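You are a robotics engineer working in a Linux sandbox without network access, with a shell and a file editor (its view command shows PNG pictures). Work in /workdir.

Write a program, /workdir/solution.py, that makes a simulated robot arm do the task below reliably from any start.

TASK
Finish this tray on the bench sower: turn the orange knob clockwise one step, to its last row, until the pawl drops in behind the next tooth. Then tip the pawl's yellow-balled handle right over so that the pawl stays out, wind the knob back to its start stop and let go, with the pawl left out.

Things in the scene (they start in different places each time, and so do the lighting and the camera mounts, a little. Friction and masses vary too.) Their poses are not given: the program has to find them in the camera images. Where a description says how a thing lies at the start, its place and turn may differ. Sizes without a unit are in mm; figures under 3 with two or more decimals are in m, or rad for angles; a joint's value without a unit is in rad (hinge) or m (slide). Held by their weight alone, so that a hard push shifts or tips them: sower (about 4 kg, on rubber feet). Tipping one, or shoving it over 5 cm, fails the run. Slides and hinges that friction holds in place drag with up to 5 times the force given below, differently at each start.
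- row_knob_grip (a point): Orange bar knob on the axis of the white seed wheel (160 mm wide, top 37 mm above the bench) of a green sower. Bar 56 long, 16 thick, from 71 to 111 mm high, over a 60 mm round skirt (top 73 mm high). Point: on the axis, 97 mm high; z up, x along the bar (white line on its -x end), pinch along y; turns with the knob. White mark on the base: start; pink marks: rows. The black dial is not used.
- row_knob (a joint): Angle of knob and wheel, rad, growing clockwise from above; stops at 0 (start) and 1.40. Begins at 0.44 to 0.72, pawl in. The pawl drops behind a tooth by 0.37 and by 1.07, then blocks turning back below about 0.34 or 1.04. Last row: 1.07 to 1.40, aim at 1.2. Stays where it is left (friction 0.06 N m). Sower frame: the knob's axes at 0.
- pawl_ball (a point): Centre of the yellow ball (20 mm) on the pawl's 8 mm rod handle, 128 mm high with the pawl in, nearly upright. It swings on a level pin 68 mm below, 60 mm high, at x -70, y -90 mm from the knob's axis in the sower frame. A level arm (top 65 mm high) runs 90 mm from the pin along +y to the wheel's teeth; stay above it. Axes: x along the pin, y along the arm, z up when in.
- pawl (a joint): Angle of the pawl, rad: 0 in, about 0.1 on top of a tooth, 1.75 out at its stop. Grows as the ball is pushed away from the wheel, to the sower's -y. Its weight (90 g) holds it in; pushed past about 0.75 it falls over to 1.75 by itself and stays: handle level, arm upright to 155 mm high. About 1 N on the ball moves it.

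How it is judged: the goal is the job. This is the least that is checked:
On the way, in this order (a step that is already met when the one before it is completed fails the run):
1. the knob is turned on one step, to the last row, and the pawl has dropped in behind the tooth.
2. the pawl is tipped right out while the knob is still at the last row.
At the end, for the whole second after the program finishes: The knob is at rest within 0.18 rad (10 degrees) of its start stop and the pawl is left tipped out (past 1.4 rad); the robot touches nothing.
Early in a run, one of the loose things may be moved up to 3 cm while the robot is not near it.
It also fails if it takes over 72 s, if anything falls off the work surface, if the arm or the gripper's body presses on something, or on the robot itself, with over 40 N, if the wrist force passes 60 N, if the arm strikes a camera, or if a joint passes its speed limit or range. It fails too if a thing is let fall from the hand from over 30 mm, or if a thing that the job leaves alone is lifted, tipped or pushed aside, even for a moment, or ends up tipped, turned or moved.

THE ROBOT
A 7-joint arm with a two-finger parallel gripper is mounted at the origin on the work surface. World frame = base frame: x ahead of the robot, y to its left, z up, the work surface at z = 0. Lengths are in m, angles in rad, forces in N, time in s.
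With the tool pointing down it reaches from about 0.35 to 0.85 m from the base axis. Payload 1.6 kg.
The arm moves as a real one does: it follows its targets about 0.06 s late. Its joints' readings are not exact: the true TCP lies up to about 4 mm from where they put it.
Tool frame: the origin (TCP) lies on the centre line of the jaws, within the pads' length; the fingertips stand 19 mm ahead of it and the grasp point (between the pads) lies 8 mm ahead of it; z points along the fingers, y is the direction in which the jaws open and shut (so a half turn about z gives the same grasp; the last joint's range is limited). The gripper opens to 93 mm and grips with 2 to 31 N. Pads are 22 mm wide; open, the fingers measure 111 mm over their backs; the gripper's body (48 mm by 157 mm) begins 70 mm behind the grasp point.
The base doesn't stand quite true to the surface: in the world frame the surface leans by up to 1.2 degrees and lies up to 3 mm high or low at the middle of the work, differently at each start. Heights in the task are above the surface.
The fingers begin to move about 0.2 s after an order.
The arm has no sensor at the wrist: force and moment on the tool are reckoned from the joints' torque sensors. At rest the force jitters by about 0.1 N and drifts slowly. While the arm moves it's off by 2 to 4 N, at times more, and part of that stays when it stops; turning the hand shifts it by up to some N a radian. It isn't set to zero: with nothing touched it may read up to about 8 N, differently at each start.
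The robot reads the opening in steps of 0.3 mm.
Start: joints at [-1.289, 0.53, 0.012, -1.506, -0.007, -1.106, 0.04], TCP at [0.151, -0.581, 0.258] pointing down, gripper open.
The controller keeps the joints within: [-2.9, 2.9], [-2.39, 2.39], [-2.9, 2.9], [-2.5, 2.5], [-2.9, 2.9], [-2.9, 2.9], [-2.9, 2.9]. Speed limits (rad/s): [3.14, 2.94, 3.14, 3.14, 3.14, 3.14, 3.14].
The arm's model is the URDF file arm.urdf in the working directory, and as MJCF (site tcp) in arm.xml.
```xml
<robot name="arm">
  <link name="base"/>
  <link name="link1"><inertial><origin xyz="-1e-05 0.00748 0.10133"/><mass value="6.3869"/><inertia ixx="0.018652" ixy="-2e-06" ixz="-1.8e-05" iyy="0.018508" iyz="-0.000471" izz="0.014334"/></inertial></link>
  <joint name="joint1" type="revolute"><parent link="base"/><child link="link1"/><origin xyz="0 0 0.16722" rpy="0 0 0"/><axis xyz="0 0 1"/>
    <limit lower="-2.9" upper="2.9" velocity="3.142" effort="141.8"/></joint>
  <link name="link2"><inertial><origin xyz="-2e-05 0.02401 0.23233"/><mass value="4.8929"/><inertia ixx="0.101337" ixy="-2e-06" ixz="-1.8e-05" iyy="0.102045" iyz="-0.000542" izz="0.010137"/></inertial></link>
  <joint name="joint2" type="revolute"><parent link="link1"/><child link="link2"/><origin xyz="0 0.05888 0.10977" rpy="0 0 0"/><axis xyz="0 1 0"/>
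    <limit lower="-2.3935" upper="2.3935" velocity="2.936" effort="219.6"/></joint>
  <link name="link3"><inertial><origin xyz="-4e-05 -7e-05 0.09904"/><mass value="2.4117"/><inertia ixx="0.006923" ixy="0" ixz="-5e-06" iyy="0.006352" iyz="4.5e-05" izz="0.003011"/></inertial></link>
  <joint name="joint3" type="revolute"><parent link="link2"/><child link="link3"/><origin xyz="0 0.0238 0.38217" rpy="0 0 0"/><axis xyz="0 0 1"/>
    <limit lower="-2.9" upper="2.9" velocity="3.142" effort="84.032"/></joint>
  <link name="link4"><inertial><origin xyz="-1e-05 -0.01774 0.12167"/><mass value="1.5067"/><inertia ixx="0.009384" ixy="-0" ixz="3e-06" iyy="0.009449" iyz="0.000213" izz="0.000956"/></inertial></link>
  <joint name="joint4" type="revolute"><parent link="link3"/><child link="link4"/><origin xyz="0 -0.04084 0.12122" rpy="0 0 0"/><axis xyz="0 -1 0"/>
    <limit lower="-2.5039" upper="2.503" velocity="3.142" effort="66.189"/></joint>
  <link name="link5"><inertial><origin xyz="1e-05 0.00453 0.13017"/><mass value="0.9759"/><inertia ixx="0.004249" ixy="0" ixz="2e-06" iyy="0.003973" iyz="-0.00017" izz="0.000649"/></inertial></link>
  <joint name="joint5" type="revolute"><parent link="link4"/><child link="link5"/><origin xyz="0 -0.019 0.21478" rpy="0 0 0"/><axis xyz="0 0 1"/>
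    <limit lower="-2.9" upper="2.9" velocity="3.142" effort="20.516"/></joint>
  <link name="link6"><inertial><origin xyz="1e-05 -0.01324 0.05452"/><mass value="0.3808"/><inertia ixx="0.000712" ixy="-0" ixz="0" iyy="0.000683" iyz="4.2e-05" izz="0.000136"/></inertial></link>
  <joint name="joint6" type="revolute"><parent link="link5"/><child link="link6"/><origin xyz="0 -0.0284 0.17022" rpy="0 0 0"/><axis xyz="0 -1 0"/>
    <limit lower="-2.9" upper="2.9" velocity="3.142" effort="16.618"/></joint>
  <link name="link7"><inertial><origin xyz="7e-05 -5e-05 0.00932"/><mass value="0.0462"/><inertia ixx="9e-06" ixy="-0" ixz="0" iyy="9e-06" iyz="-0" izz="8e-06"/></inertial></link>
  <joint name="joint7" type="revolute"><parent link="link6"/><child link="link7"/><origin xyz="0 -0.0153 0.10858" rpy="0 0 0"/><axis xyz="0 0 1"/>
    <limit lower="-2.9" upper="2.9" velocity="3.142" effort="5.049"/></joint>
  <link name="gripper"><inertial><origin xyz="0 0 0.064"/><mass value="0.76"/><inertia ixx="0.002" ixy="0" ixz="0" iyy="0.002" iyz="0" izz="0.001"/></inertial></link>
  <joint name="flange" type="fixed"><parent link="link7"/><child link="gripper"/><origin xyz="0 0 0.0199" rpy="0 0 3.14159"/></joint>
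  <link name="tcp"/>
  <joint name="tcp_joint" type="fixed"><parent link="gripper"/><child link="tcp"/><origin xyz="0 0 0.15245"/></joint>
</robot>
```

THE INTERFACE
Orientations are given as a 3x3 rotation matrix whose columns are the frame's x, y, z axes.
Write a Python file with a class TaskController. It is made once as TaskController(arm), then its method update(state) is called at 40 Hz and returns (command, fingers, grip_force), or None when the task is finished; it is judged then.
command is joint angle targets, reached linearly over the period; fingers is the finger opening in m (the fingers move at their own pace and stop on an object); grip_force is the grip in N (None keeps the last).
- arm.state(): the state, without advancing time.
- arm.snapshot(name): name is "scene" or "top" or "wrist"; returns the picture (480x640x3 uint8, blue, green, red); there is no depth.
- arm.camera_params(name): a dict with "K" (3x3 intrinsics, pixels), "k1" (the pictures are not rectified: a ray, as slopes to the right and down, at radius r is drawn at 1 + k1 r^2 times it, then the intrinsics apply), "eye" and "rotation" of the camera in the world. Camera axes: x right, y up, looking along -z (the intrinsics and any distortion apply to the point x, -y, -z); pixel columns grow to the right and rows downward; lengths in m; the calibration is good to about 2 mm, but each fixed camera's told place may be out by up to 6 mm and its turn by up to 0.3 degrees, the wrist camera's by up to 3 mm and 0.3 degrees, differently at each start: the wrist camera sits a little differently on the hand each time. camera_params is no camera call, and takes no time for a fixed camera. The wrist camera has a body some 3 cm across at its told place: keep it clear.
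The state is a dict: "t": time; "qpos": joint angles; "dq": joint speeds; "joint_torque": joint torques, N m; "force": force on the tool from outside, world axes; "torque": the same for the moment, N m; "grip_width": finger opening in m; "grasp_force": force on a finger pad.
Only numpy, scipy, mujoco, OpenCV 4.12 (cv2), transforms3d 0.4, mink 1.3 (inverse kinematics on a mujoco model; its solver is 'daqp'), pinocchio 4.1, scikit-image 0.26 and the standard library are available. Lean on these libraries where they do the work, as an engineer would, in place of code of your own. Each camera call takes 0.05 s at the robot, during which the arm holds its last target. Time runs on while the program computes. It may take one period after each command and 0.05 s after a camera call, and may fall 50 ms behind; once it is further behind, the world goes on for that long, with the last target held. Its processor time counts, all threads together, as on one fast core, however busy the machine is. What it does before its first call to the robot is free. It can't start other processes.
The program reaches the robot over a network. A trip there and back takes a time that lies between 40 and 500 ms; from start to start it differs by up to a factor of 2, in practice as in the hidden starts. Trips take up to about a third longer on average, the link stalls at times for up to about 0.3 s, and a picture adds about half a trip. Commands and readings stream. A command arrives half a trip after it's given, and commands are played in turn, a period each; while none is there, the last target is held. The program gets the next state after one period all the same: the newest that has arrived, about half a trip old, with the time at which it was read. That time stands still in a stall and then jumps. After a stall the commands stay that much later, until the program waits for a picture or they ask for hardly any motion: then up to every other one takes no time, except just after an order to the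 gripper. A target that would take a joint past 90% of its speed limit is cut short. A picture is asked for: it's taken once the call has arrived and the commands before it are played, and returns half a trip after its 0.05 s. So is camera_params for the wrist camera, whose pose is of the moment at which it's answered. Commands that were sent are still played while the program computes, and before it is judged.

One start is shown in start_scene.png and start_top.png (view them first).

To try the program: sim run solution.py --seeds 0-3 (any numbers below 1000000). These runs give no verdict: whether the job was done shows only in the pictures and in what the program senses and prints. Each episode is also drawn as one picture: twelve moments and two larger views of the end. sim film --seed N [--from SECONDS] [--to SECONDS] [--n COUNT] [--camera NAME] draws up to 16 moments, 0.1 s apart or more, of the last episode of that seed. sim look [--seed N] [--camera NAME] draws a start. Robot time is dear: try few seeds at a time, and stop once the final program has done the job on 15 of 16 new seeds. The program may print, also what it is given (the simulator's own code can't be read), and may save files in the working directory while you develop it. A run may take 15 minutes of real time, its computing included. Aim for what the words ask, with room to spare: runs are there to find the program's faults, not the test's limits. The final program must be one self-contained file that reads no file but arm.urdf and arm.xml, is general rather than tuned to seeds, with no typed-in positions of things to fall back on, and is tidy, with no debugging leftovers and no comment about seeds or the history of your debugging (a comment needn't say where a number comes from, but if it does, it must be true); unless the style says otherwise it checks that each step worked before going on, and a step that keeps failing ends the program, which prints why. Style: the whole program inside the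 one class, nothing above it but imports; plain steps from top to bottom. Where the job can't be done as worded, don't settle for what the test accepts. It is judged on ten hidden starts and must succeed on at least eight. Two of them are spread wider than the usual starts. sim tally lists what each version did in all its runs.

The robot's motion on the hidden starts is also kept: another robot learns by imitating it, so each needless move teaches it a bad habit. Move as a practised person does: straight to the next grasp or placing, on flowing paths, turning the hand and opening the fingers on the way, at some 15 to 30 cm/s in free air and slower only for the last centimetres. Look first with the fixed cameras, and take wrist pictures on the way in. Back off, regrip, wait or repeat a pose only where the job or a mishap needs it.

View /workdir/start_scene.png

View /workdir/start_top.png

```bash
cd /workdir; ls -la; cat arm.xml; sim --help; nproc
```

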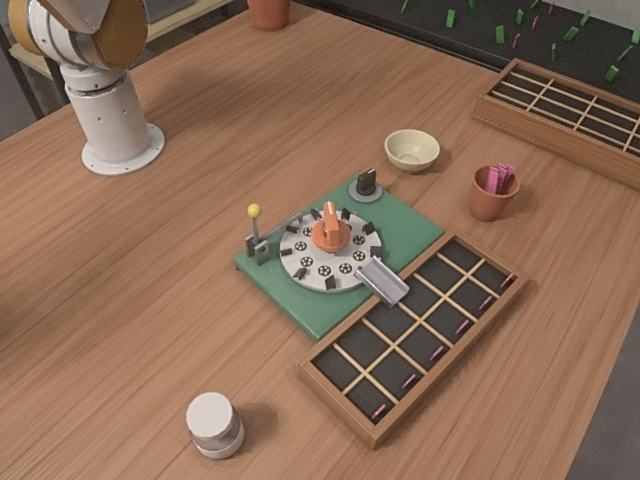

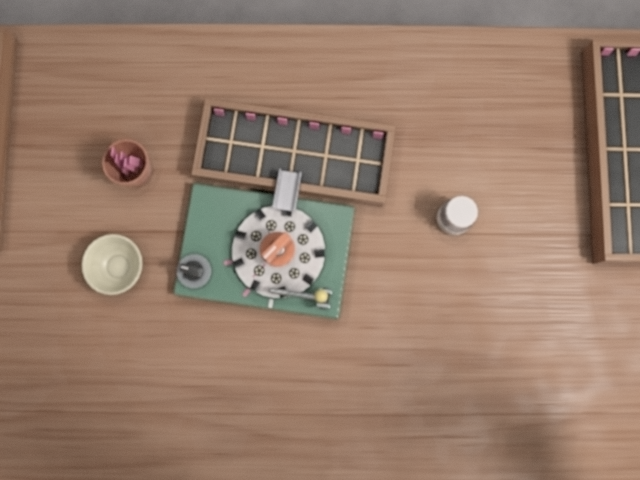

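```text
total 804
drwxr-xr-x  3 agent agent   4096 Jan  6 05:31 .
drwxr-xr-x 23 root  root    4096 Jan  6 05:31 ..
-rw-r--r--  1 agent agent   3467 Jan  1  1970 arm.urdf
-rw-r--r--  1 agent agent   2404 Jan  1  1970 arm.xml
drwxr-xr-x  2 agent agent   4096 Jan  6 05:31 pics
-rw-r--r--  1 agent agent 452674 Jan  1  1970 start_scene.png
-rw-r--r--  1 agent agent 344896 Jan  1  1970 start_top.png
<mujoco model="arm">
  <compiler angle="radian" eulerseq="XYZ"/>
  <worldbody>
    <body name="link1" pos="0 0 0.16722" euler="0 0 0">
      <joint name="joint1" axis="0 0 1" range="-2.9 2.9" armature="4.08"/>
      <inertial pos="-1e-05 0.00748 0.10133" mass="6.3869" fullinertia="0.018652 0.018508 0.014334 -2e-06 -1.8e-05 -0.000471"/>
      <body name="link2" pos="0 0.05888 0.10977" euler="0 0 0">
        <joint name="joint2" axis="0 1 0" range="-2.3935 2.3935" armature="10.9"/>
        <inertial pos="-2e-05 0.02401 0.23233" mass="4.8929" fullinertia="0.101337 0.102045 0.010137 -2e-06 -1.8e-05 -0.000542"/>
        <body name="link3" pos="0 0.0238 0.38217" euler="0 0 0">
          <joint name="joint3" axis="0 0 1" range="-2.9 2.9" armature="2.23"/>
          <inertial pos="-4e-05 -7e-05 0.09904" mass="2.4117" fullinertia="0.006923 0.006352 0.003011 0 -5e-06 4.5e-05"/>
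          <body name="link4" pos="0 -0.04084 0.12122" euler="0 0 0">
            <joint name="joint4" axis="0 -1 0" range="-2.5039 2.503" armature="1.46"/>
            <inertial pos="-1e-05 -0.01774 0.12167" mass="1.5067" fullinertia="0.009384 0.009449 0.000956 -0 3e-06 0.000213"/>
            <body name="link5" pos="0 -0.019 0.21478" euler="0 0 0">
              <joint name="joint5" axis="0 0 1" range="-2.9 2.9" armature="0.145"/>
              <inertial pos="1e-05 0.00453 0.13017" mass="0.9759" fullinertia="0.004249 0.003973 0.000649 0 2e-06 -0.00017"/>
              <body name="link6" pos="0 -0.0284 0.17022" euler="0 0 0">
                <joint name="joint6" axis="0 -1 0" range="-2.9 2.9" armature="0.119"/>
                <inertial pos="1e-05 -0.01324 0.05452" mass="0.3808" fullinertia="0.000712 0.000683 0.000136 -0 0 4.2e-05"/>
                <body name="link7" pos="0 -0.0153 0.10858" euler="0 0 0">
                  <joint name="joint7" axis="0 0 1" range="-2.9 2.9" armature="0.00913"/>
                  <inertial pos="7e-05 -5e-05 0.00932" mass="0.0462" fullinertia="9e-06 9e-06 8e-06 -0 0 -0"/>
                  <body name="gripper" pos="0 0 0.0199" euler="0 0 3.14159">
                    <inertial pos="0 0 0.064" mass="0.76" diaginertia="0.002 0.002 0.001"/>
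                    <site name="tcp" pos="0 0 0.15245"/>
                  </body>
                </body>
              </body>
            </body>
          </body>
        </body>
      </body>
    </body>
  </worldbody>
</mujoco>usage: sim [-h] {run,look,film,tally} ...

positional arguments:
  {run,look,film,tally}

options:
  -h, --help            show this help message and exit
4
```

```bash
cd /workdir; for c in run look film tally; do sim $c --help; done; ls pics; for s in 0 1 2 3 4 5; do sim look --seed $s --camera top; done; sim look --seed 0 --camera wrist; ls pics
```

```text
usage: sim run [-h] [--seeds SEEDS] [--film] program

positional arguments:
  program

options:
  -h, --help     show this help message and exit
  --seeds SEEDS
  --film
usage: sim look [-h] [--seed SEED] [--camera CAMERA]

options:
  -h, --help       show this help message and exit
  --seed SEED
  --camera CAMERA
usage: sim film [-h] [--seed SEED] [--from START] [--to STOP] [--n N]
                [--camera CAMERA]

options:
  -h, --help       show this help message and exit
  --seed SEED
  --from START
  --to STOP
  --n N
  --camera CAMERA
usage: sim tally [-h] [program]

positional arguments:
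  program

options:
  -h, --help  show this help message and exit
picture: /workdir/pics/look_1.png
picture: /workdir/pics/look_2.png
picture: /workdir/pics/look_3.png
picture: /workdir/pics/look_4.png
picture: /workdir/pics/look_5.png
picture: /workdir/pics/look_6.png
picture: /workdir/pics/look_7.png
look_1.png
look_2.png
look_3.png
look_4.png
look_5.png
look_6.png
look_7.png
```

```bash
cd /workdir; python3 -c "
import cv2,numpy as np
im=[cv2.imread(f'pics/look_{i}.png') for i in range(1,8)]
print([i.shape for i in im])
cv2.imwrite('m.png',np.vstack([np.hstack(im[:3]),np.hstack(im[3:6])]))"
```

View /workdir/m.png

View /workdir/pics/look_7.png

```text
[(480, 640, 3), (480, 640, 3), (480, 640, 3), (480, 640, 3), (480, 640, 3), (480, 640, 3), (480, 640, 3)]
```

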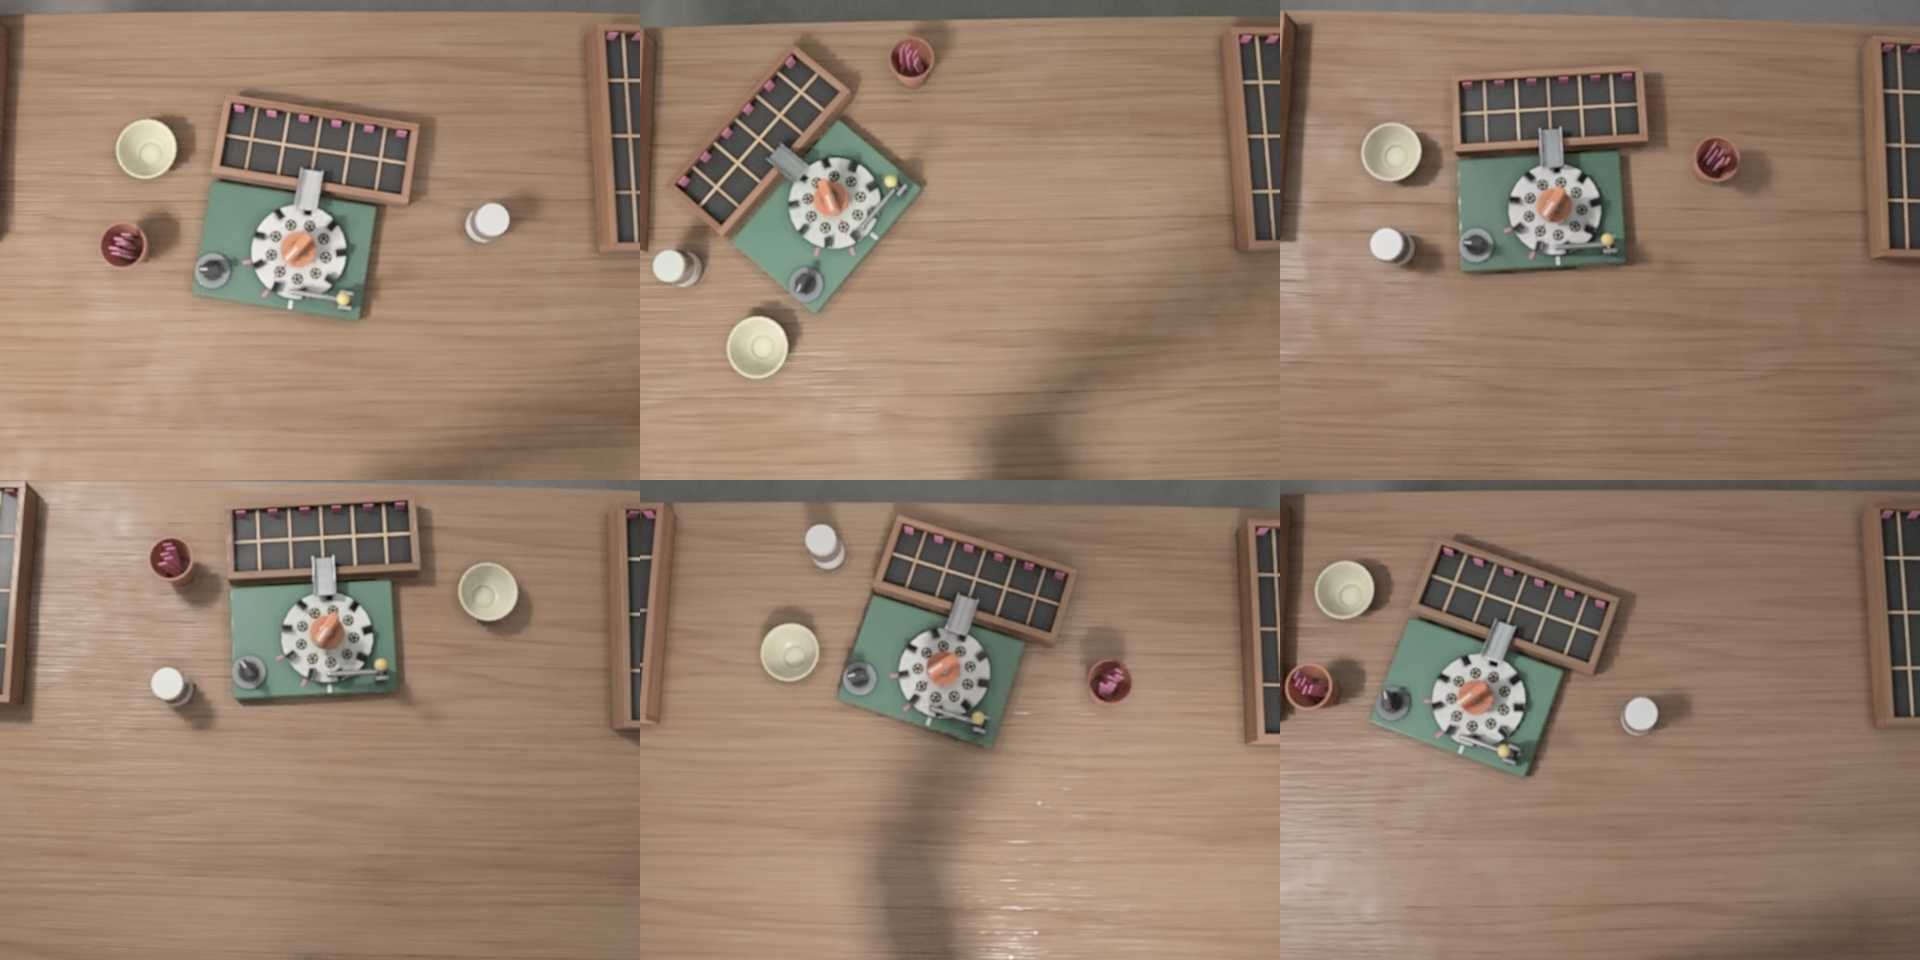

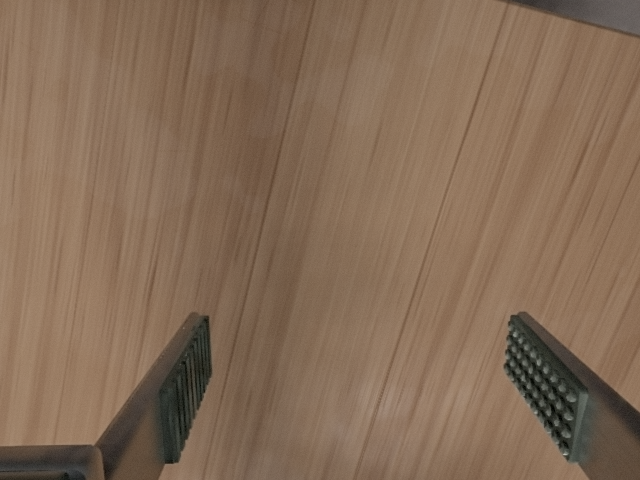

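```bash
cd /workdir; mkdir -p dev data; cat > dev/probe.py <<'E'
import numpy as np, pickle, time, os
class TaskController:
    def __init__(s, arm):
        d={}
        d['st']=arm.state()
        for n in ('top','scene','wrist'):
            d[n]=(arm.snapshot(n),arm.camera_params(n))
            print(n,arm.state()['t'],d[n][1])
        print(d['st'])
        k=len([f for f in os.listdir('/workdir/data') if f.startswith('p')])
        pickle.dump(d,open(f'/workdir/data/p{k}_{int(time.time()*1000)%100000}.pkl','wb'))
    def update(s,st):
        return None
E
sim run dev/probe.py --seeds 0-1; ls data
```

```text
seed 0: ran (1.9 s)
  peaks (forces smoothed over 0.04 s; joint_speed as a share of its limit): {'wrist_N': 0.01, 'joint_speed': 0.0}
  printed:
    top 0.1333 {'K': array([[715.05679477,   0.        , 320.29130328],
           [  0.        , 715.05679477, 230.23755454],
           [  0.        ,   0.        ,   1.        ]]), 'k1': -0.06293706864146044, 'eye': array([ 0.39269314, -0.0507919 ,  1.24765915]), 'rotation': array([[-0.00733569,  0.99241045, -0.12275051],
           [-0.99993136, -0.00840141, -0.00816659],
           [-0.00913588,  0.12268217,  0.99240396]])}
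    scene 0.2667 {'K': array([[478.04528299,   0.        , 310.60320497],
           [  0.        , 478.04528299, 238.29413924],
           [  0.        ,   0.        ,   1.        ]]), 'k1': -0.08796340308134673, 'eye': array([ 0.7814392 , -0.36831586,  0.63775273]), 'rotation': array([[ 0.78780763, -0.48227159,  0.38310998],
           [ 0.61587886,  0.60950899, -0.49919136],
           [ 0.00723683,  0.6292161 ,  0.77719671]])}
    wrist 0.5583 {'K': array([[516.08202399,   0.        , 318.2158919 ],
           [  0.        , 516.08202399, 242.79106211],
           [  0.        ,   0.        ,   1.        ]]), 'k1': 0.04705908262772492, 'eye': array([ 0.18009432, -0.64880904,  0.39013781]), 'rotation': array([[-9.67622336e-01,  2.42882691e-01,  6.86659612e-02],
           [-2.52402419e-01, -9.30926151e-01, -2.63949844e-01],
           [-1.85909330e-04, -2.72735219e-01,  9.62089115e-01]])}
    {'t': 0.0, 'qpos': array([-1.2887968 ,  0.52991666,  0.01187225, -1.5056509 , -0.00658075,
           -1.10614109,  0.04040276]), 'dq': array([-0.002294  , -0.00099274, -0.00204576,  0.0002707 ,  0.00139402,
            0.00349451,  0.00023865]), 'joint_torque': array([ -1.31596404, -32.18905597,  -2.28905187,  10.60680118,
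            -0.90254297,   0.25666379,   0.06544676]), 'force': array([ 1.60878471,  1.14276438, -1.78978165]), 'torque': array([ 0.19516992, -0.18894066,  0.05405485]), 'grasp_force': 0.0, 'grip_width': 0.093324}
seed 1: ran (1.81 s)
  peaks (forces smoothed over 0.04 s; joint_speed as a share of its limit): {'wrist_N': 0.02, 'joint_speed': 0.0}
  printed:
    top 0.1167 {'K': array([[715.05679477,   0.        , 320.29130328],
           [  0.        , 715.05679477, 230.23755454],
           [  0.        ,   0.        ,   1.        ]]), 'k1': -0.06293706864146044, 'eye': array([ 0.39575168, -0.02494023,  1.26835029]), 'rotation': array([[-2.00681019e-02,  9.93073859e-01, -1.15765202e-01],
           [-9.99796761e-01, -2.01560833e-02,  4.10692129e-04],
           [-1.92552543e-03,  1.15749916e-01,  9.93276522e-01]])}
    scene 0.2667 {'K': array([[478.04528299,   0.        , 310.60320497],
           [  0.        , 478.04528299, 238.29413924],
           [  0.        ,   0.        ,   1.        ]]), 'k1': -0.08796340308134673, 'eye': array([ 0.79390642, -0.38195513,  0.59641479]), 'rotation': array([[ 0.80657102, -0.4308936 ,  0.40468988],
           [ 0.59109088,  0.59645268, -0.54300623],
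           [-0.00740046,  0.67718159,  0.73577872]])}
    wrist 0.475 {'K': array([[516.08202399,   0.        , 318.2158919 ],
           [  0.        , 516.08202399, 242.79106211],
           [  0.        ,   0.        ,   1.        ]]), 'k1': 0.04705908262772492, 'eye': array([ 0.18009891, -0.64889879,  0.38961381]), 'rotation': array([[-9.67627951e-01,  2.42798678e-01,  6.88836019e-02],
           [-2.52380917e-01, -9.30730835e-01, -2.64658245e-01],
           [-1.46579605e-04, -2.73475622e-01,  9.61878923e-01]])}
    {'t': 0.0, 'qpos': array([-1.28881452,  0.53067788,  0.01185937, -1.50565221, -0.00659511,
           -1.10612938,  0.04039893]), 'dq': array([-0.00187829, -0.00010811,  0.00257016,  0.00185524,  0.00156698,
            0.00235783,  0.00091115]), 'joint_torque': array([ 1.06753610e+00, -2.97216428e+01, -7.82484974e-01,  9.08796358e+00,
           -2.33137274e-01, -2.78944638e-01, -1.75034025e-02]), 'force': array([-0.36837175, -2.47926902, -0.49901863]), 'torque': array([-0.01498868, -0.00537125, -0.01913779]), 'grasp_force': 0.0, 'grip_width': 0.093324}
2 run
p0_46279.pkl
p1_46288.pkl
```

```bash
cd /workdir; cat > dev/a.py <<'E'
import pickle,glob,mujoco,numpy as np,cv2
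np.set_printoptions(precision=4,suppress=True)
m=mujoco.MjModel.from_xml_path('arm.xml');d=mujoco.MjData(m)
ims=[]
for f in sorted(glob.glob('data/p*')):
    D=pickle.load(open(f,'rb'))
    d.qpos[:]=D['st']['qpos'];mujoco.mj_kinematics(m,d)
    p=d.site_xpos[0];R=d.site_xmat[0].reshape(3,3)
    c=D['wrist'][1]
    print(p,R,R.T@(c['eye']-p),R.T@c['rotation'],sep='\n')
    ims.append(D)
a=cv2.resize(ims[0]['top'][0][150:340,180:400],None,fx=4,fy=4,interpolation=cv2.INTER_CUBIC)
b=cv2.resize(ims[0]['scene'][0][150:340,220:440],None,fx=4,fy=4,interpolation=cv2.INTER_CUBIC)
cv2.imwrite('m.png',np.hstack([a,b]))
E
python3 dev/a.py
```

View /workdir/m.png

```text
[ 0.1513 -0.5806  0.2575]
[[ 0.252  -0.9677  0.0001]
 [-0.9677 -0.252   0.0001]
 [-0.0001 -0.0001 -1.    ]]
[ 0.0733 -0.0107 -0.1326]
[[ 0.0004  0.9621  0.2727]
 [ 1.     -0.0004 -0.    ]
 [ 0.0001  0.2727 -0.9621]]
[ 0.1513 -0.5806  0.257 ]
[[ 0.252  -0.9677 -0.0001]
 [-0.9677 -0.252   0.0008]
 [-0.0008 -0.0001 -1.    ]]
[ 0.0733 -0.0107 -0.1326]
[[ 0.0004  0.9621  0.2727]
 [ 1.     -0.0004 -0.    ]
 [ 0.0001  0.2727 -0.9621]]
```

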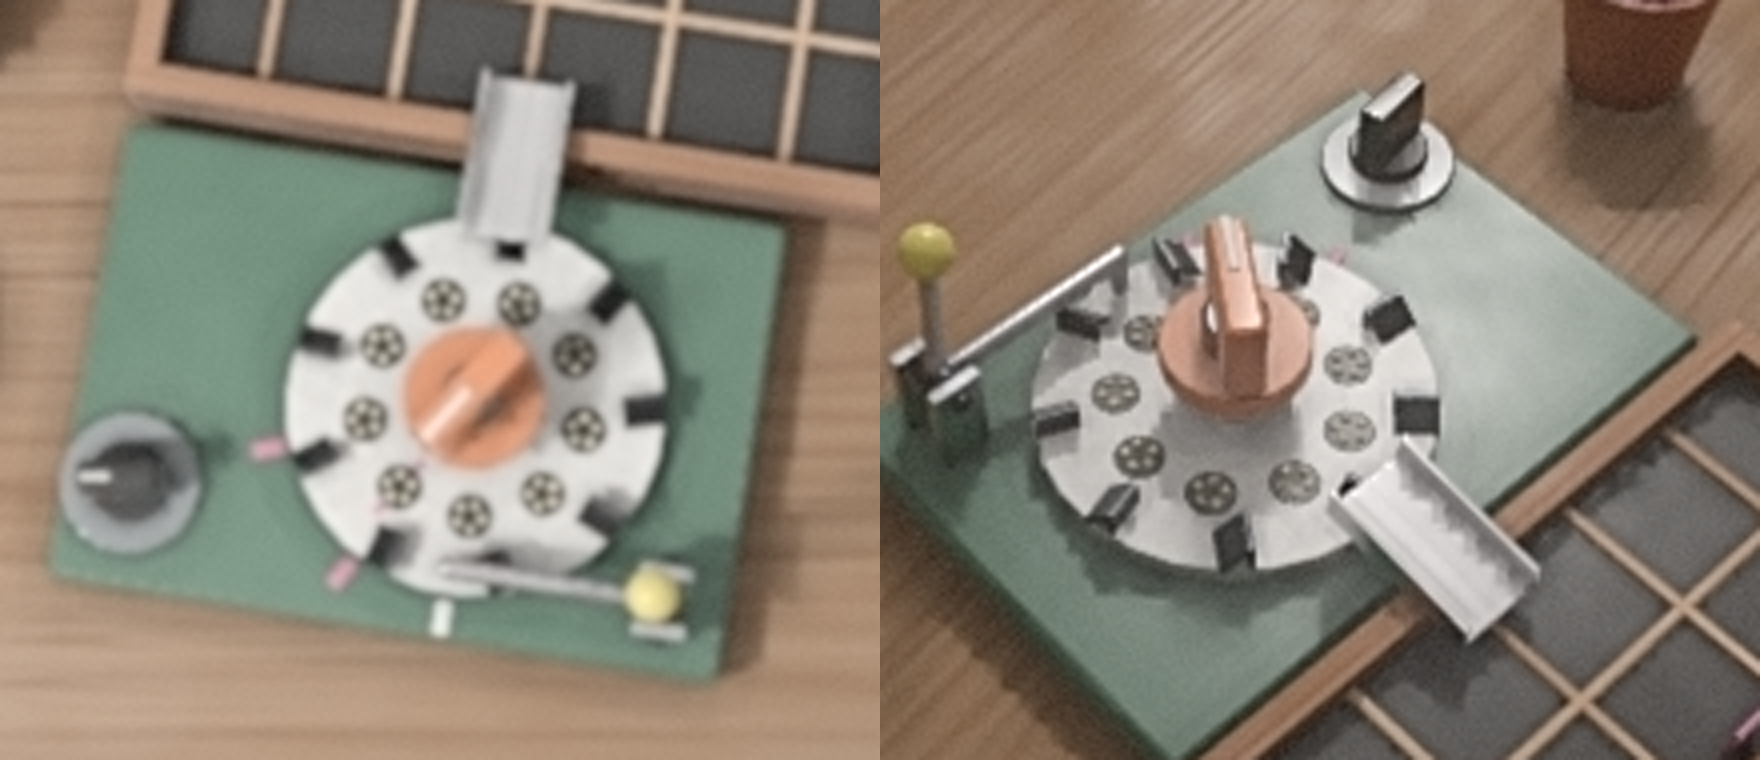

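```bash
cd /workdir; mkdir -p looks; for s in $(seq 6 29); do for c in top scene; do f=$(sim look --seed $s --camera $c | awk '{print $2}'); mv $f looks/${c}_$s.png; done; done; python3 -c "
import cv2,numpy as np
for c in ('top','scene'):
  im=[cv2.resize(cv2.imread(f'looks/{c}_{i}.png'),None,fx=.5,fy=.5,interpolation=cv2.INTER_AREA) for i in range(6,30)]
  cv2.imwrite(f'm_{c}.png',np.vstack([np.hstack(im[k:k+6]) for k in range(0,24,6)]))"
```

View /workdir/m_top.png

View /workdir/m_scene.png

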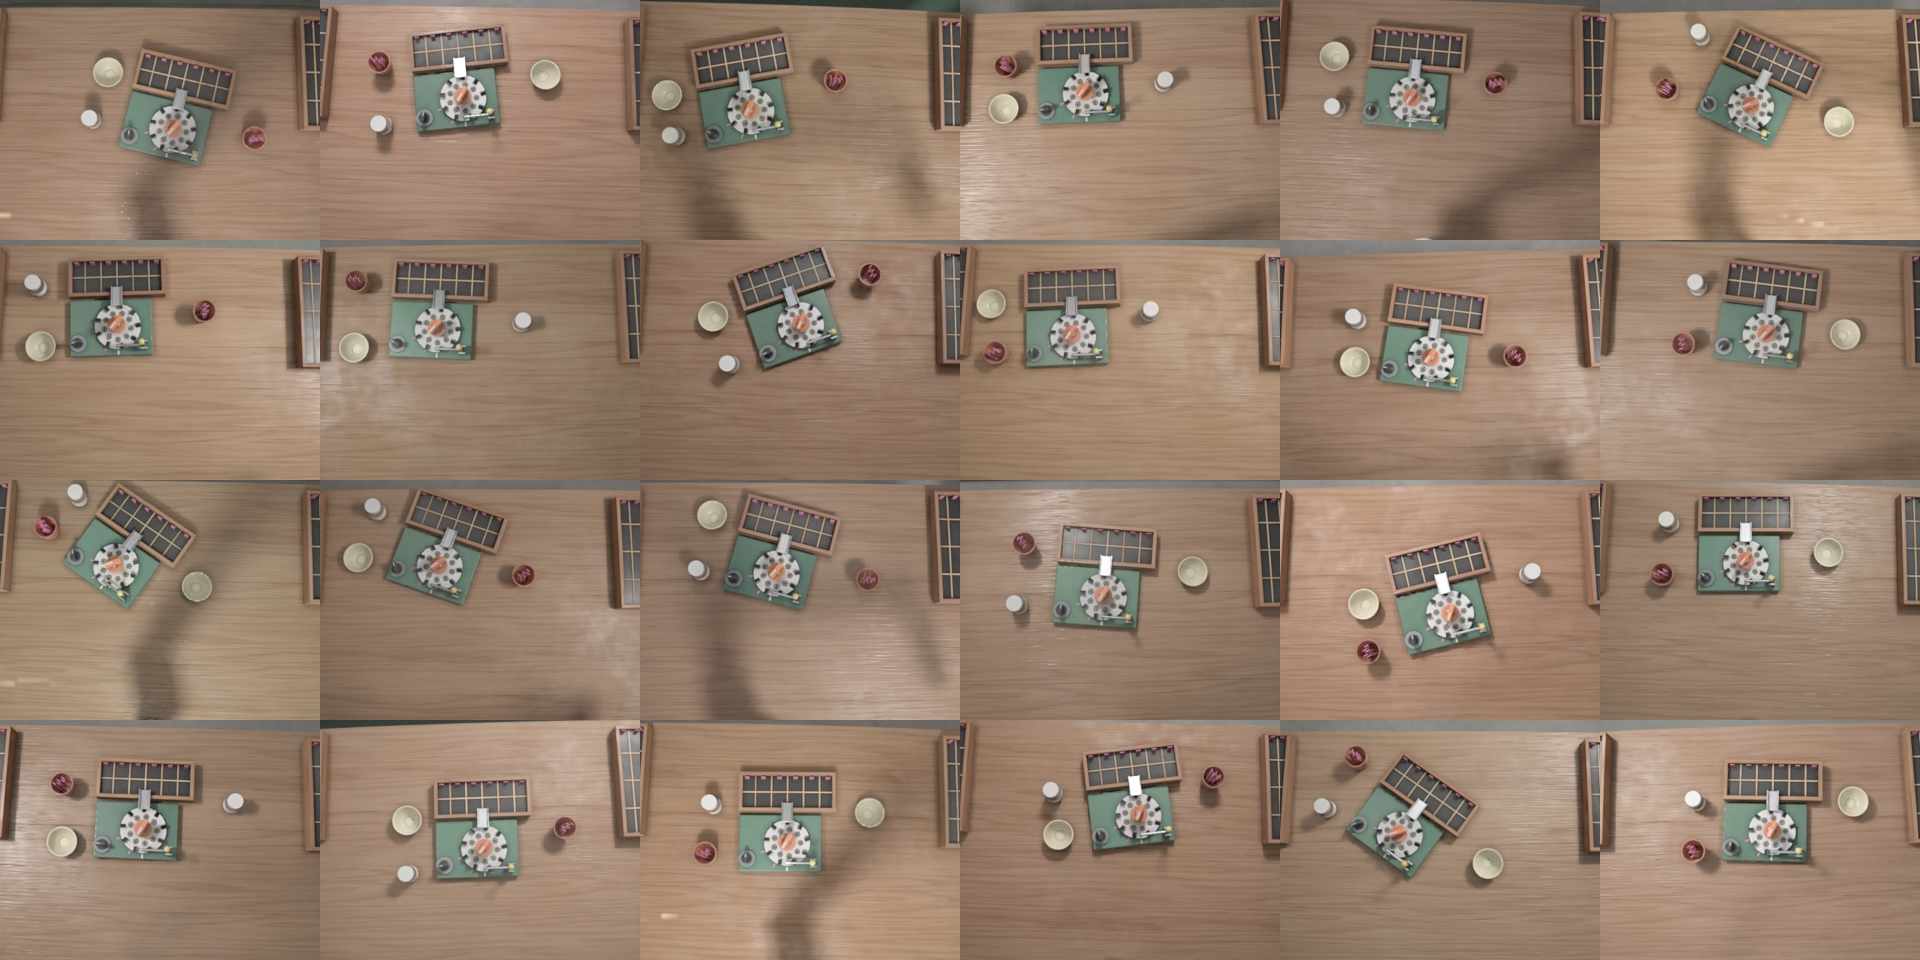

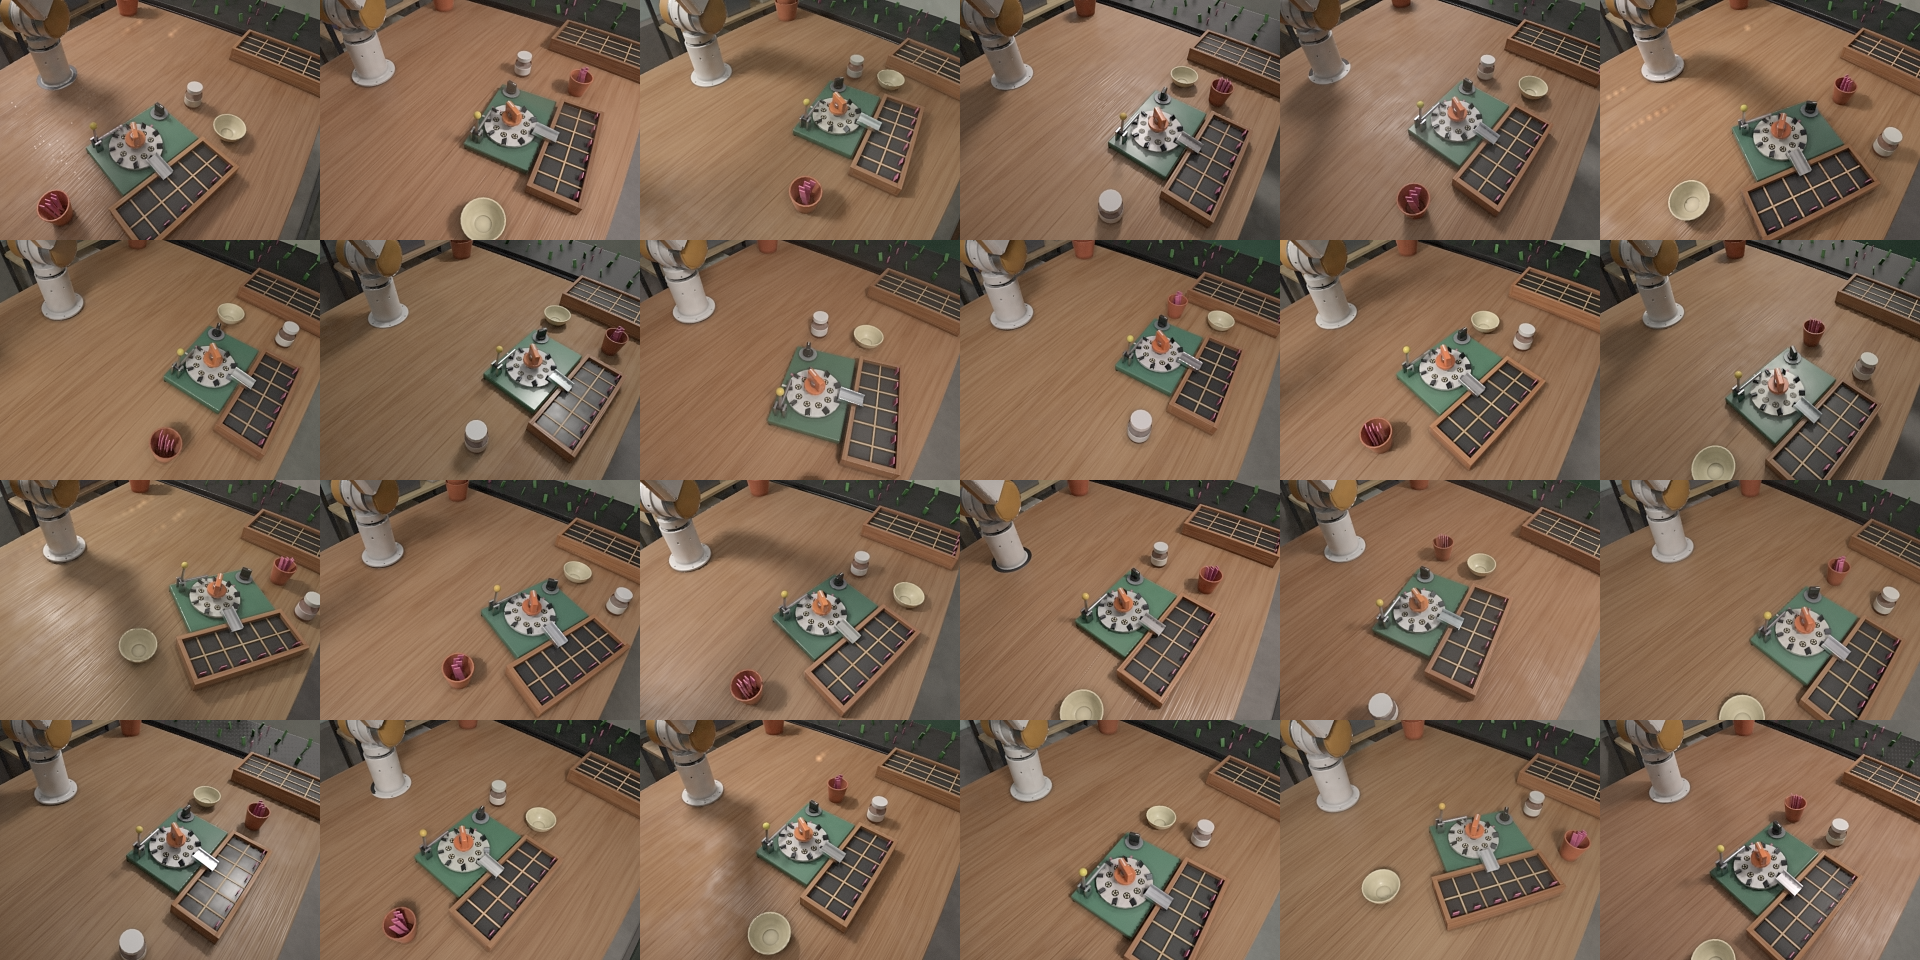

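```bash
cd /workdir; cat > dev/col.py <<'E'
import cv2,numpy as np
for c in ('top','scene'):
  tiles=[]
  for i in range(6,30):
    im=cv2.imread(f'looks/{c}_{i}.png'); h=cv2.cvtColor(cv2.GaussianBlur(im,(0,0),1),cv2.COLOR_BGR2HSV)
    g=cv2.inRange(h,(45,35,30),(95,255,255))
    n,l,s,ce=cv2.connectedComponentsWithStats(g);k=1+np.argmax(s[1:,4])
    hull=np.zeros_like(g);cv2.fillConvexPoly(hull,cv2.convexHull(cv2.findNonZero((l==k).astype(np.uint8))),255)
    o=cv2.inRange(h,(3,70,80),(17,255,255))&hull
    y=cv2.inRange(h,(21,75,80),(36,255,255))
    n,lo,so,co=cv2.connectedComponentsWithStats(o);ko=1+np.argmax(so[1:,4])
    n,ly,sy,cy=cv2.connectedComponentsWithStats(y)
    near=[j for j in range(1,n) if np.linalg.norm(cy[j]-co[ko])<110]; ky=max(near,key=lambda j:sy[j,4])
    print(c,i,s[k,4],so[ko,4],np.median(h[lo==ko],0),sorted(sy[near,4])[-3:],np.median(h[ly==ky],0),'bench',np.percentile(h[380:,100:300].reshape(-1,3),[50,99],axis=0).ravel())
    v=im.copy();v[o>0]=(0,0,255);v[y>0]=(255,0,0)
    x0,y0=co[ko].astype(int);tiles.append(cv2.resize(cv2.getRectSubPix(v,(240,240),(int(x0),int(y0))),(320,320)))
  cv2.imwrite(f'm_{c}.png',np.vstack([np.hstack(tiles[k:k+6]) for k in range(0,24,6)]))
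E
python3 dev/col.py
```

View /workdir/m_scene.png

```text
Traceback (most recent call last):
  File "/workdir/dev/col.py", line 11, in <module>
    n,lo,so,co=cv2.connectedComponentsWithStats(o);ko=1+np.argmax(so[1:,4])
                                                        ~~~~~~~~~^^^^^^^^^^
ValueError: attempt to get argmax of an empty sequence
```

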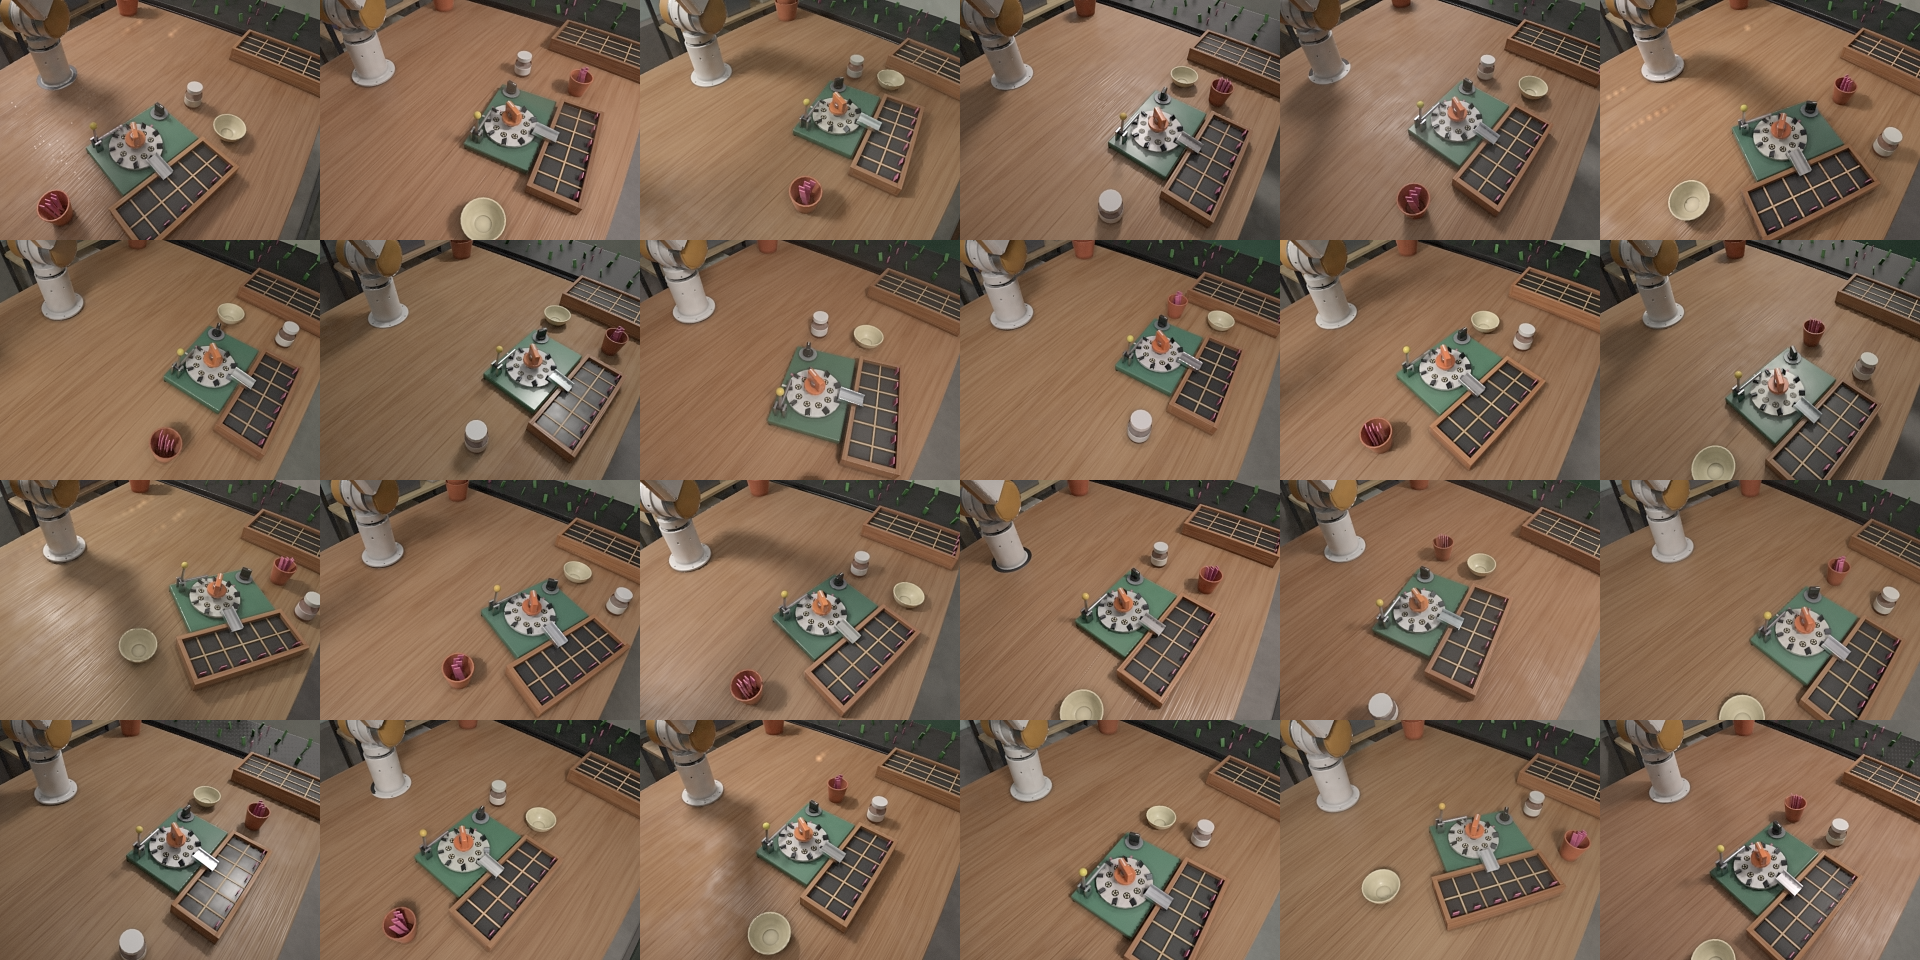

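```bash
cd /workdir; cat > dev/col.py <<'E'
import cv2,numpy as np
for c in ('top','scene'):
  tiles=[]
  for i in range(6,30):
    im=cv2.imread(f'looks/{c}_{i}.png'); h=cv2.cvtColor(cv2.GaussianBlur(im,(0,0),1),cv2.COLOR_BGR2HSV)
    o=cv2.inRange(h,(2,65,60),(18,255,255))
    y=cv2.inRange(h,(21,75,80),(36,255,255))
    n,lo,so,co=cv2.connectedComponentsWithStats(o)
    n,ly,sy,cy=cv2.connectedComponentsWithStats(y)
    ys=[j for j in range(1,n) if 50<sy[j,4]<400]
    os_=[j for j in range(1,len(so)) if 400<so[j,4]<3000]
    print(c,i,[(int(so[j,4]),np.median(h[lo==j],0).tolist()) for j in os_],[(int(sy[j,4]),np.median(h[ly==j],0).tolist()) for j in ys],'bench',np.percentile(h[380:,100:300,:2].reshape(-1,2),[50,99],axis=0).ravel())
E
python3 dev/col.py
```

```text
top 6 [(917, [10.0, 99.0, 169.0])] [(64, [23.0, 85.0, 161.0])] bench [13. 73. 13. 81.]
top 7 [(888, [9.0, 103.0, 179.5])] [(79, [24.0, 84.0, 193.0])] bench [12. 77. 12. 84.]
top 8 [(988, [10.0, 107.0, 178.0])] [(72, [26.0, 82.5, 197.5])] bench [14. 84. 15. 98.]
top 9 [(972, [9.0, 111.0, 188.0])] [(79, [21.0, 86.0, 198.0])] bench [13. 71. 14. 80.]
top 10 [(897, [8.0, 105.0, 180.0])] [(61, [27.0, 78.0, 186.0])] bench [12. 68. 13. 77.]
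top 11 [(905, [9.0, 106.0, 171.0])] [(52, [28.0, 80.5, 217.0])] bench [14. 84. 15. 97.]
top 12 [(923, [10.0, 108.0, 180.0])] [(62, [26.0, 82.0, 194.0])] bench [14. 82. 14. 87.]
top 13 [(853, [10.0, 99.0, 165.0]), (672, [14.0, 66.0, 162.0])] [(66, [24.0, 82.5, 193.5])] bench [14. 77. 15. 84.]
top 14 [(933, [8.0, 105.0, 178.0])] [(66, [23.0, 85.0, 182.0])] bench [12. 86. 13. 93.]
top 15 [(872, [8.0, 99.0, 184.0])] [(52, [26.0, 80.0, 199.5])] bench [14. 84. 14. 91.]
top 16 [(864, [8.0, 105.0, 203.0])] [(61, [26.0, 80.0, 219.0])] bench [13. 81. 13. 90.]
top 17 [(954, [8.0, 103.0, 186.0])] [(88, [23.0, 82.0, 200.0])] bench [13. 70. 14. 76.]
top 18 [(903, [9.0, 106.0, 199.0])] [(57, [26.0, 79.0, 213.0])] bench [15. 70. 16. 77.]
top 19 [(851, [8.0, 103.0, 161.0])] [(52, [21.0, 84.0, 162.0])] bench [13. 81. 14. 88.]
top 20 [(906, [10.0, 107.0, 177.0])] [(88, [23.0, 82.5, 188.5])] bench [13. 74. 13. 79.]
top 21 [(864, [9.0, 93.0, 180.0])] [(84, [22.0, 85.0, 182.0])] bench [13. 75. 14. 82.]
top 22 [(923, [10.0, 107.0, 212.0])] [(72, [22.0, 84.0, 212.0])] bench [12. 83. 12. 91.]
top 23 [(779, [13.0, 83.0, 92.0]), (905, [8.0, 103.0, 188.0])] [(65, [23.0, 84.0, 194.0])] bench [14. 77. 15. 83.]
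top 24 [(886, [9.0, 103.0, 186.5]), (1323, [13.0, 69.0, 108.0])] [(75, [23.0, 82.0, 199.0])] bench [13. 72. 14. 78.]
top 25 [(868, [8.0, 99.0, 200.0])] [(54, [21.0, 81.5, 204.0])] bench [13. 76. 14. 81.]
top 26 [(867, [10.0, 100.0, 210.0])] [] bench [13. 79. 14. 91.]
top 27 [(942, [8.0, 102.5, 183.0])] [(62, [25.0, 83.0, 184.5])] bench [13. 86. 13. 94.]
top 28 [(929, [9.0, 107.0, 183.0])] [(59, [21.0, 87.0, 201.0])] bench [14. 77. 15. 83.]
top 29 [(883, [9.0, 104.0, 206.0])] [(59, [26.0, 81.0, 217.0])] bench [13. 75. 13. 80.]
scene 6 [(1565, [10.0, 128.0, 154.0])] [(106, [22.0, 140.5, 143.0])] bench [ 12.  90. 178. 186.]
scene 7 [(1706, [14.0, 87.0, 85.0]), (1526, [10.0, 136.0, 142.0])] [(160, [23.0, 121.0, 186.0]), (64, [21.0, 75.0, 141.0])] bench [ 12. 109.  21. 118.]
scene 8 [(1441, [16.0, 90.0, 146.0]), (694, [14.0, 77.0, 120.0]), (1355, [11.0, 137.0, 169.0])] [(138, [23.5, 122.5, 178.0])] bench [ 14.  96.  15. 109.]
scene 9 [(646, [13.0, 67.0, 106.0]), (1225, [9.0, 115.0, 123.0])] [(119, [21.0, 76.0, 129.0])] bench [ 13.  96.  14. 108.]
scene 10 [(1294, [9.0, 116.0, 147.5])] [(138, [24.0, 110.0, 157.5])] bench [ 12.  94. 177. 177.]
scene 11 [(1557, [9.0, 136.0, 143.0])] [(151, [24.0, 125.0, 173.0])] bench [ 13. 100.  21. 121.]
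scene 12 [(752, [16.0, 135.0, 108.5]), (1413, [11.0, 139.0, 163.0])] [(177, [24.0, 120.0, 176.0]), (56, [23.0, 83.0, 89.0])] bench [ 14. 105.  15. 118.]
scene 13 [(1206, [10.0, 122.0, 123.5])] [(110, [22.0, 129.0, 151.0])] bench [ 15.  98.  15. 110.]
scene 14 [(1292, [16.0, 96.5, 103.0]), (1689, [9.0, 130.0, 179.0])] [(209, [22.0, 121.0, 197.0])] bench [ 13. 110.  13. 120.]
scene 15 [(1290, [16.0, 110.5, 111.0]), (1295, [9.0, 149.0, 162.0])] [(141, [24.0, 123.0, 186.0])] bench [ 14. 106.  14. 116.]
scene 16 [(1502, [17.0, 115.0, 140.0]), (425, [14.0, 112.0, 103.0]), (1402, [9.0, 140.0, 189.0])] [(152, [24.0, 122.0, 202.0]), (55, [24.0, 90.0, 88.0])] bench [ 13. 100. 178. 192.]
scene 17 [(1361, [8.0, 93.0, 146.0])] [(139, [22.0, 133.0, 150.0])] bench [ 14.  96.  23. 109.]
scene 18 [] [(120, [22.5, 125.5, 171.0])] bench [ 15.  85.  16. 102.]
scene 19 [(1060, [16.0, 131.0, 127.0]), (1397, [9.0, 140.0, 164.0])] [] bench [ 13. 101. 172. 177.]
scene 20 [(561, [17.0, 79.0, 113.0]), (1413, [11.0, 135.0, 175.0])] [(112, [22.0, 128.0, 192.5])] bench [ 13.  90. 178. 177.]
scene 21 [(1410, [10.0, 141.0, 143.0])] [(92, [21.0, 75.0, 134.0])] bench [ 13. 101.  21. 116.]
scene 22 [(1268, [15.0, 116.5, 77.0]), (1394, [11.0, 126.0, 144.0])] [(113, [22.0, 126.0, 189.0])] bench [ 12. 106.  15. 120.]
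scene 23 [(771, [16.0, 136.0, 101.0]), (1698, [9.0, 135.0, 170.0])] [(180, [22.0, 125.0, 189.0])] bench [ 14.   104.    22.   114.01]
scene 24 [(987, [15.0, 141.0, 71.0]), (482, [18.0, 81.0, 85.0]), (1347, [10.0, 133.0, 119.0])] [(122, [22.0, 126.5, 162.0])] bench [14. 89. 15. 99.]
scene 25 [(1066, [16.0, 109.0, 106.0]), (1459, [9.0, 144.0, 183.0])] [(86, [21.0, 130.0, 202.0]), (94, [23.0, 82.0, 88.0])] bench [ 13. 107. 176. 184.]
scene 26 [(1304, [10.0, 133.0, 177.0])] [(157, [24.0, 123.0, 175.0])] bench [ 13.  91.  22. 126.]
scene 27 [(1259, [17.0, 91.0, 94.0]), (1793, [9.0, 140.0, 177.0])] [(230, [24.0, 122.0, 194.0])] bench [ 13. 107.  71. 117.]
scene 28 [(1977, [17.0, 105.0, 123.0])] [] bench [ 14. 101.  15. 113.]
scene 29 [(1637, [16.0, 89.0, 88.0]), (1543, [9.0, 138.0, 135.0])] [(138, [23.0, 125.0, 189.5])] bench [ 12. 101.  22. 112.]
```

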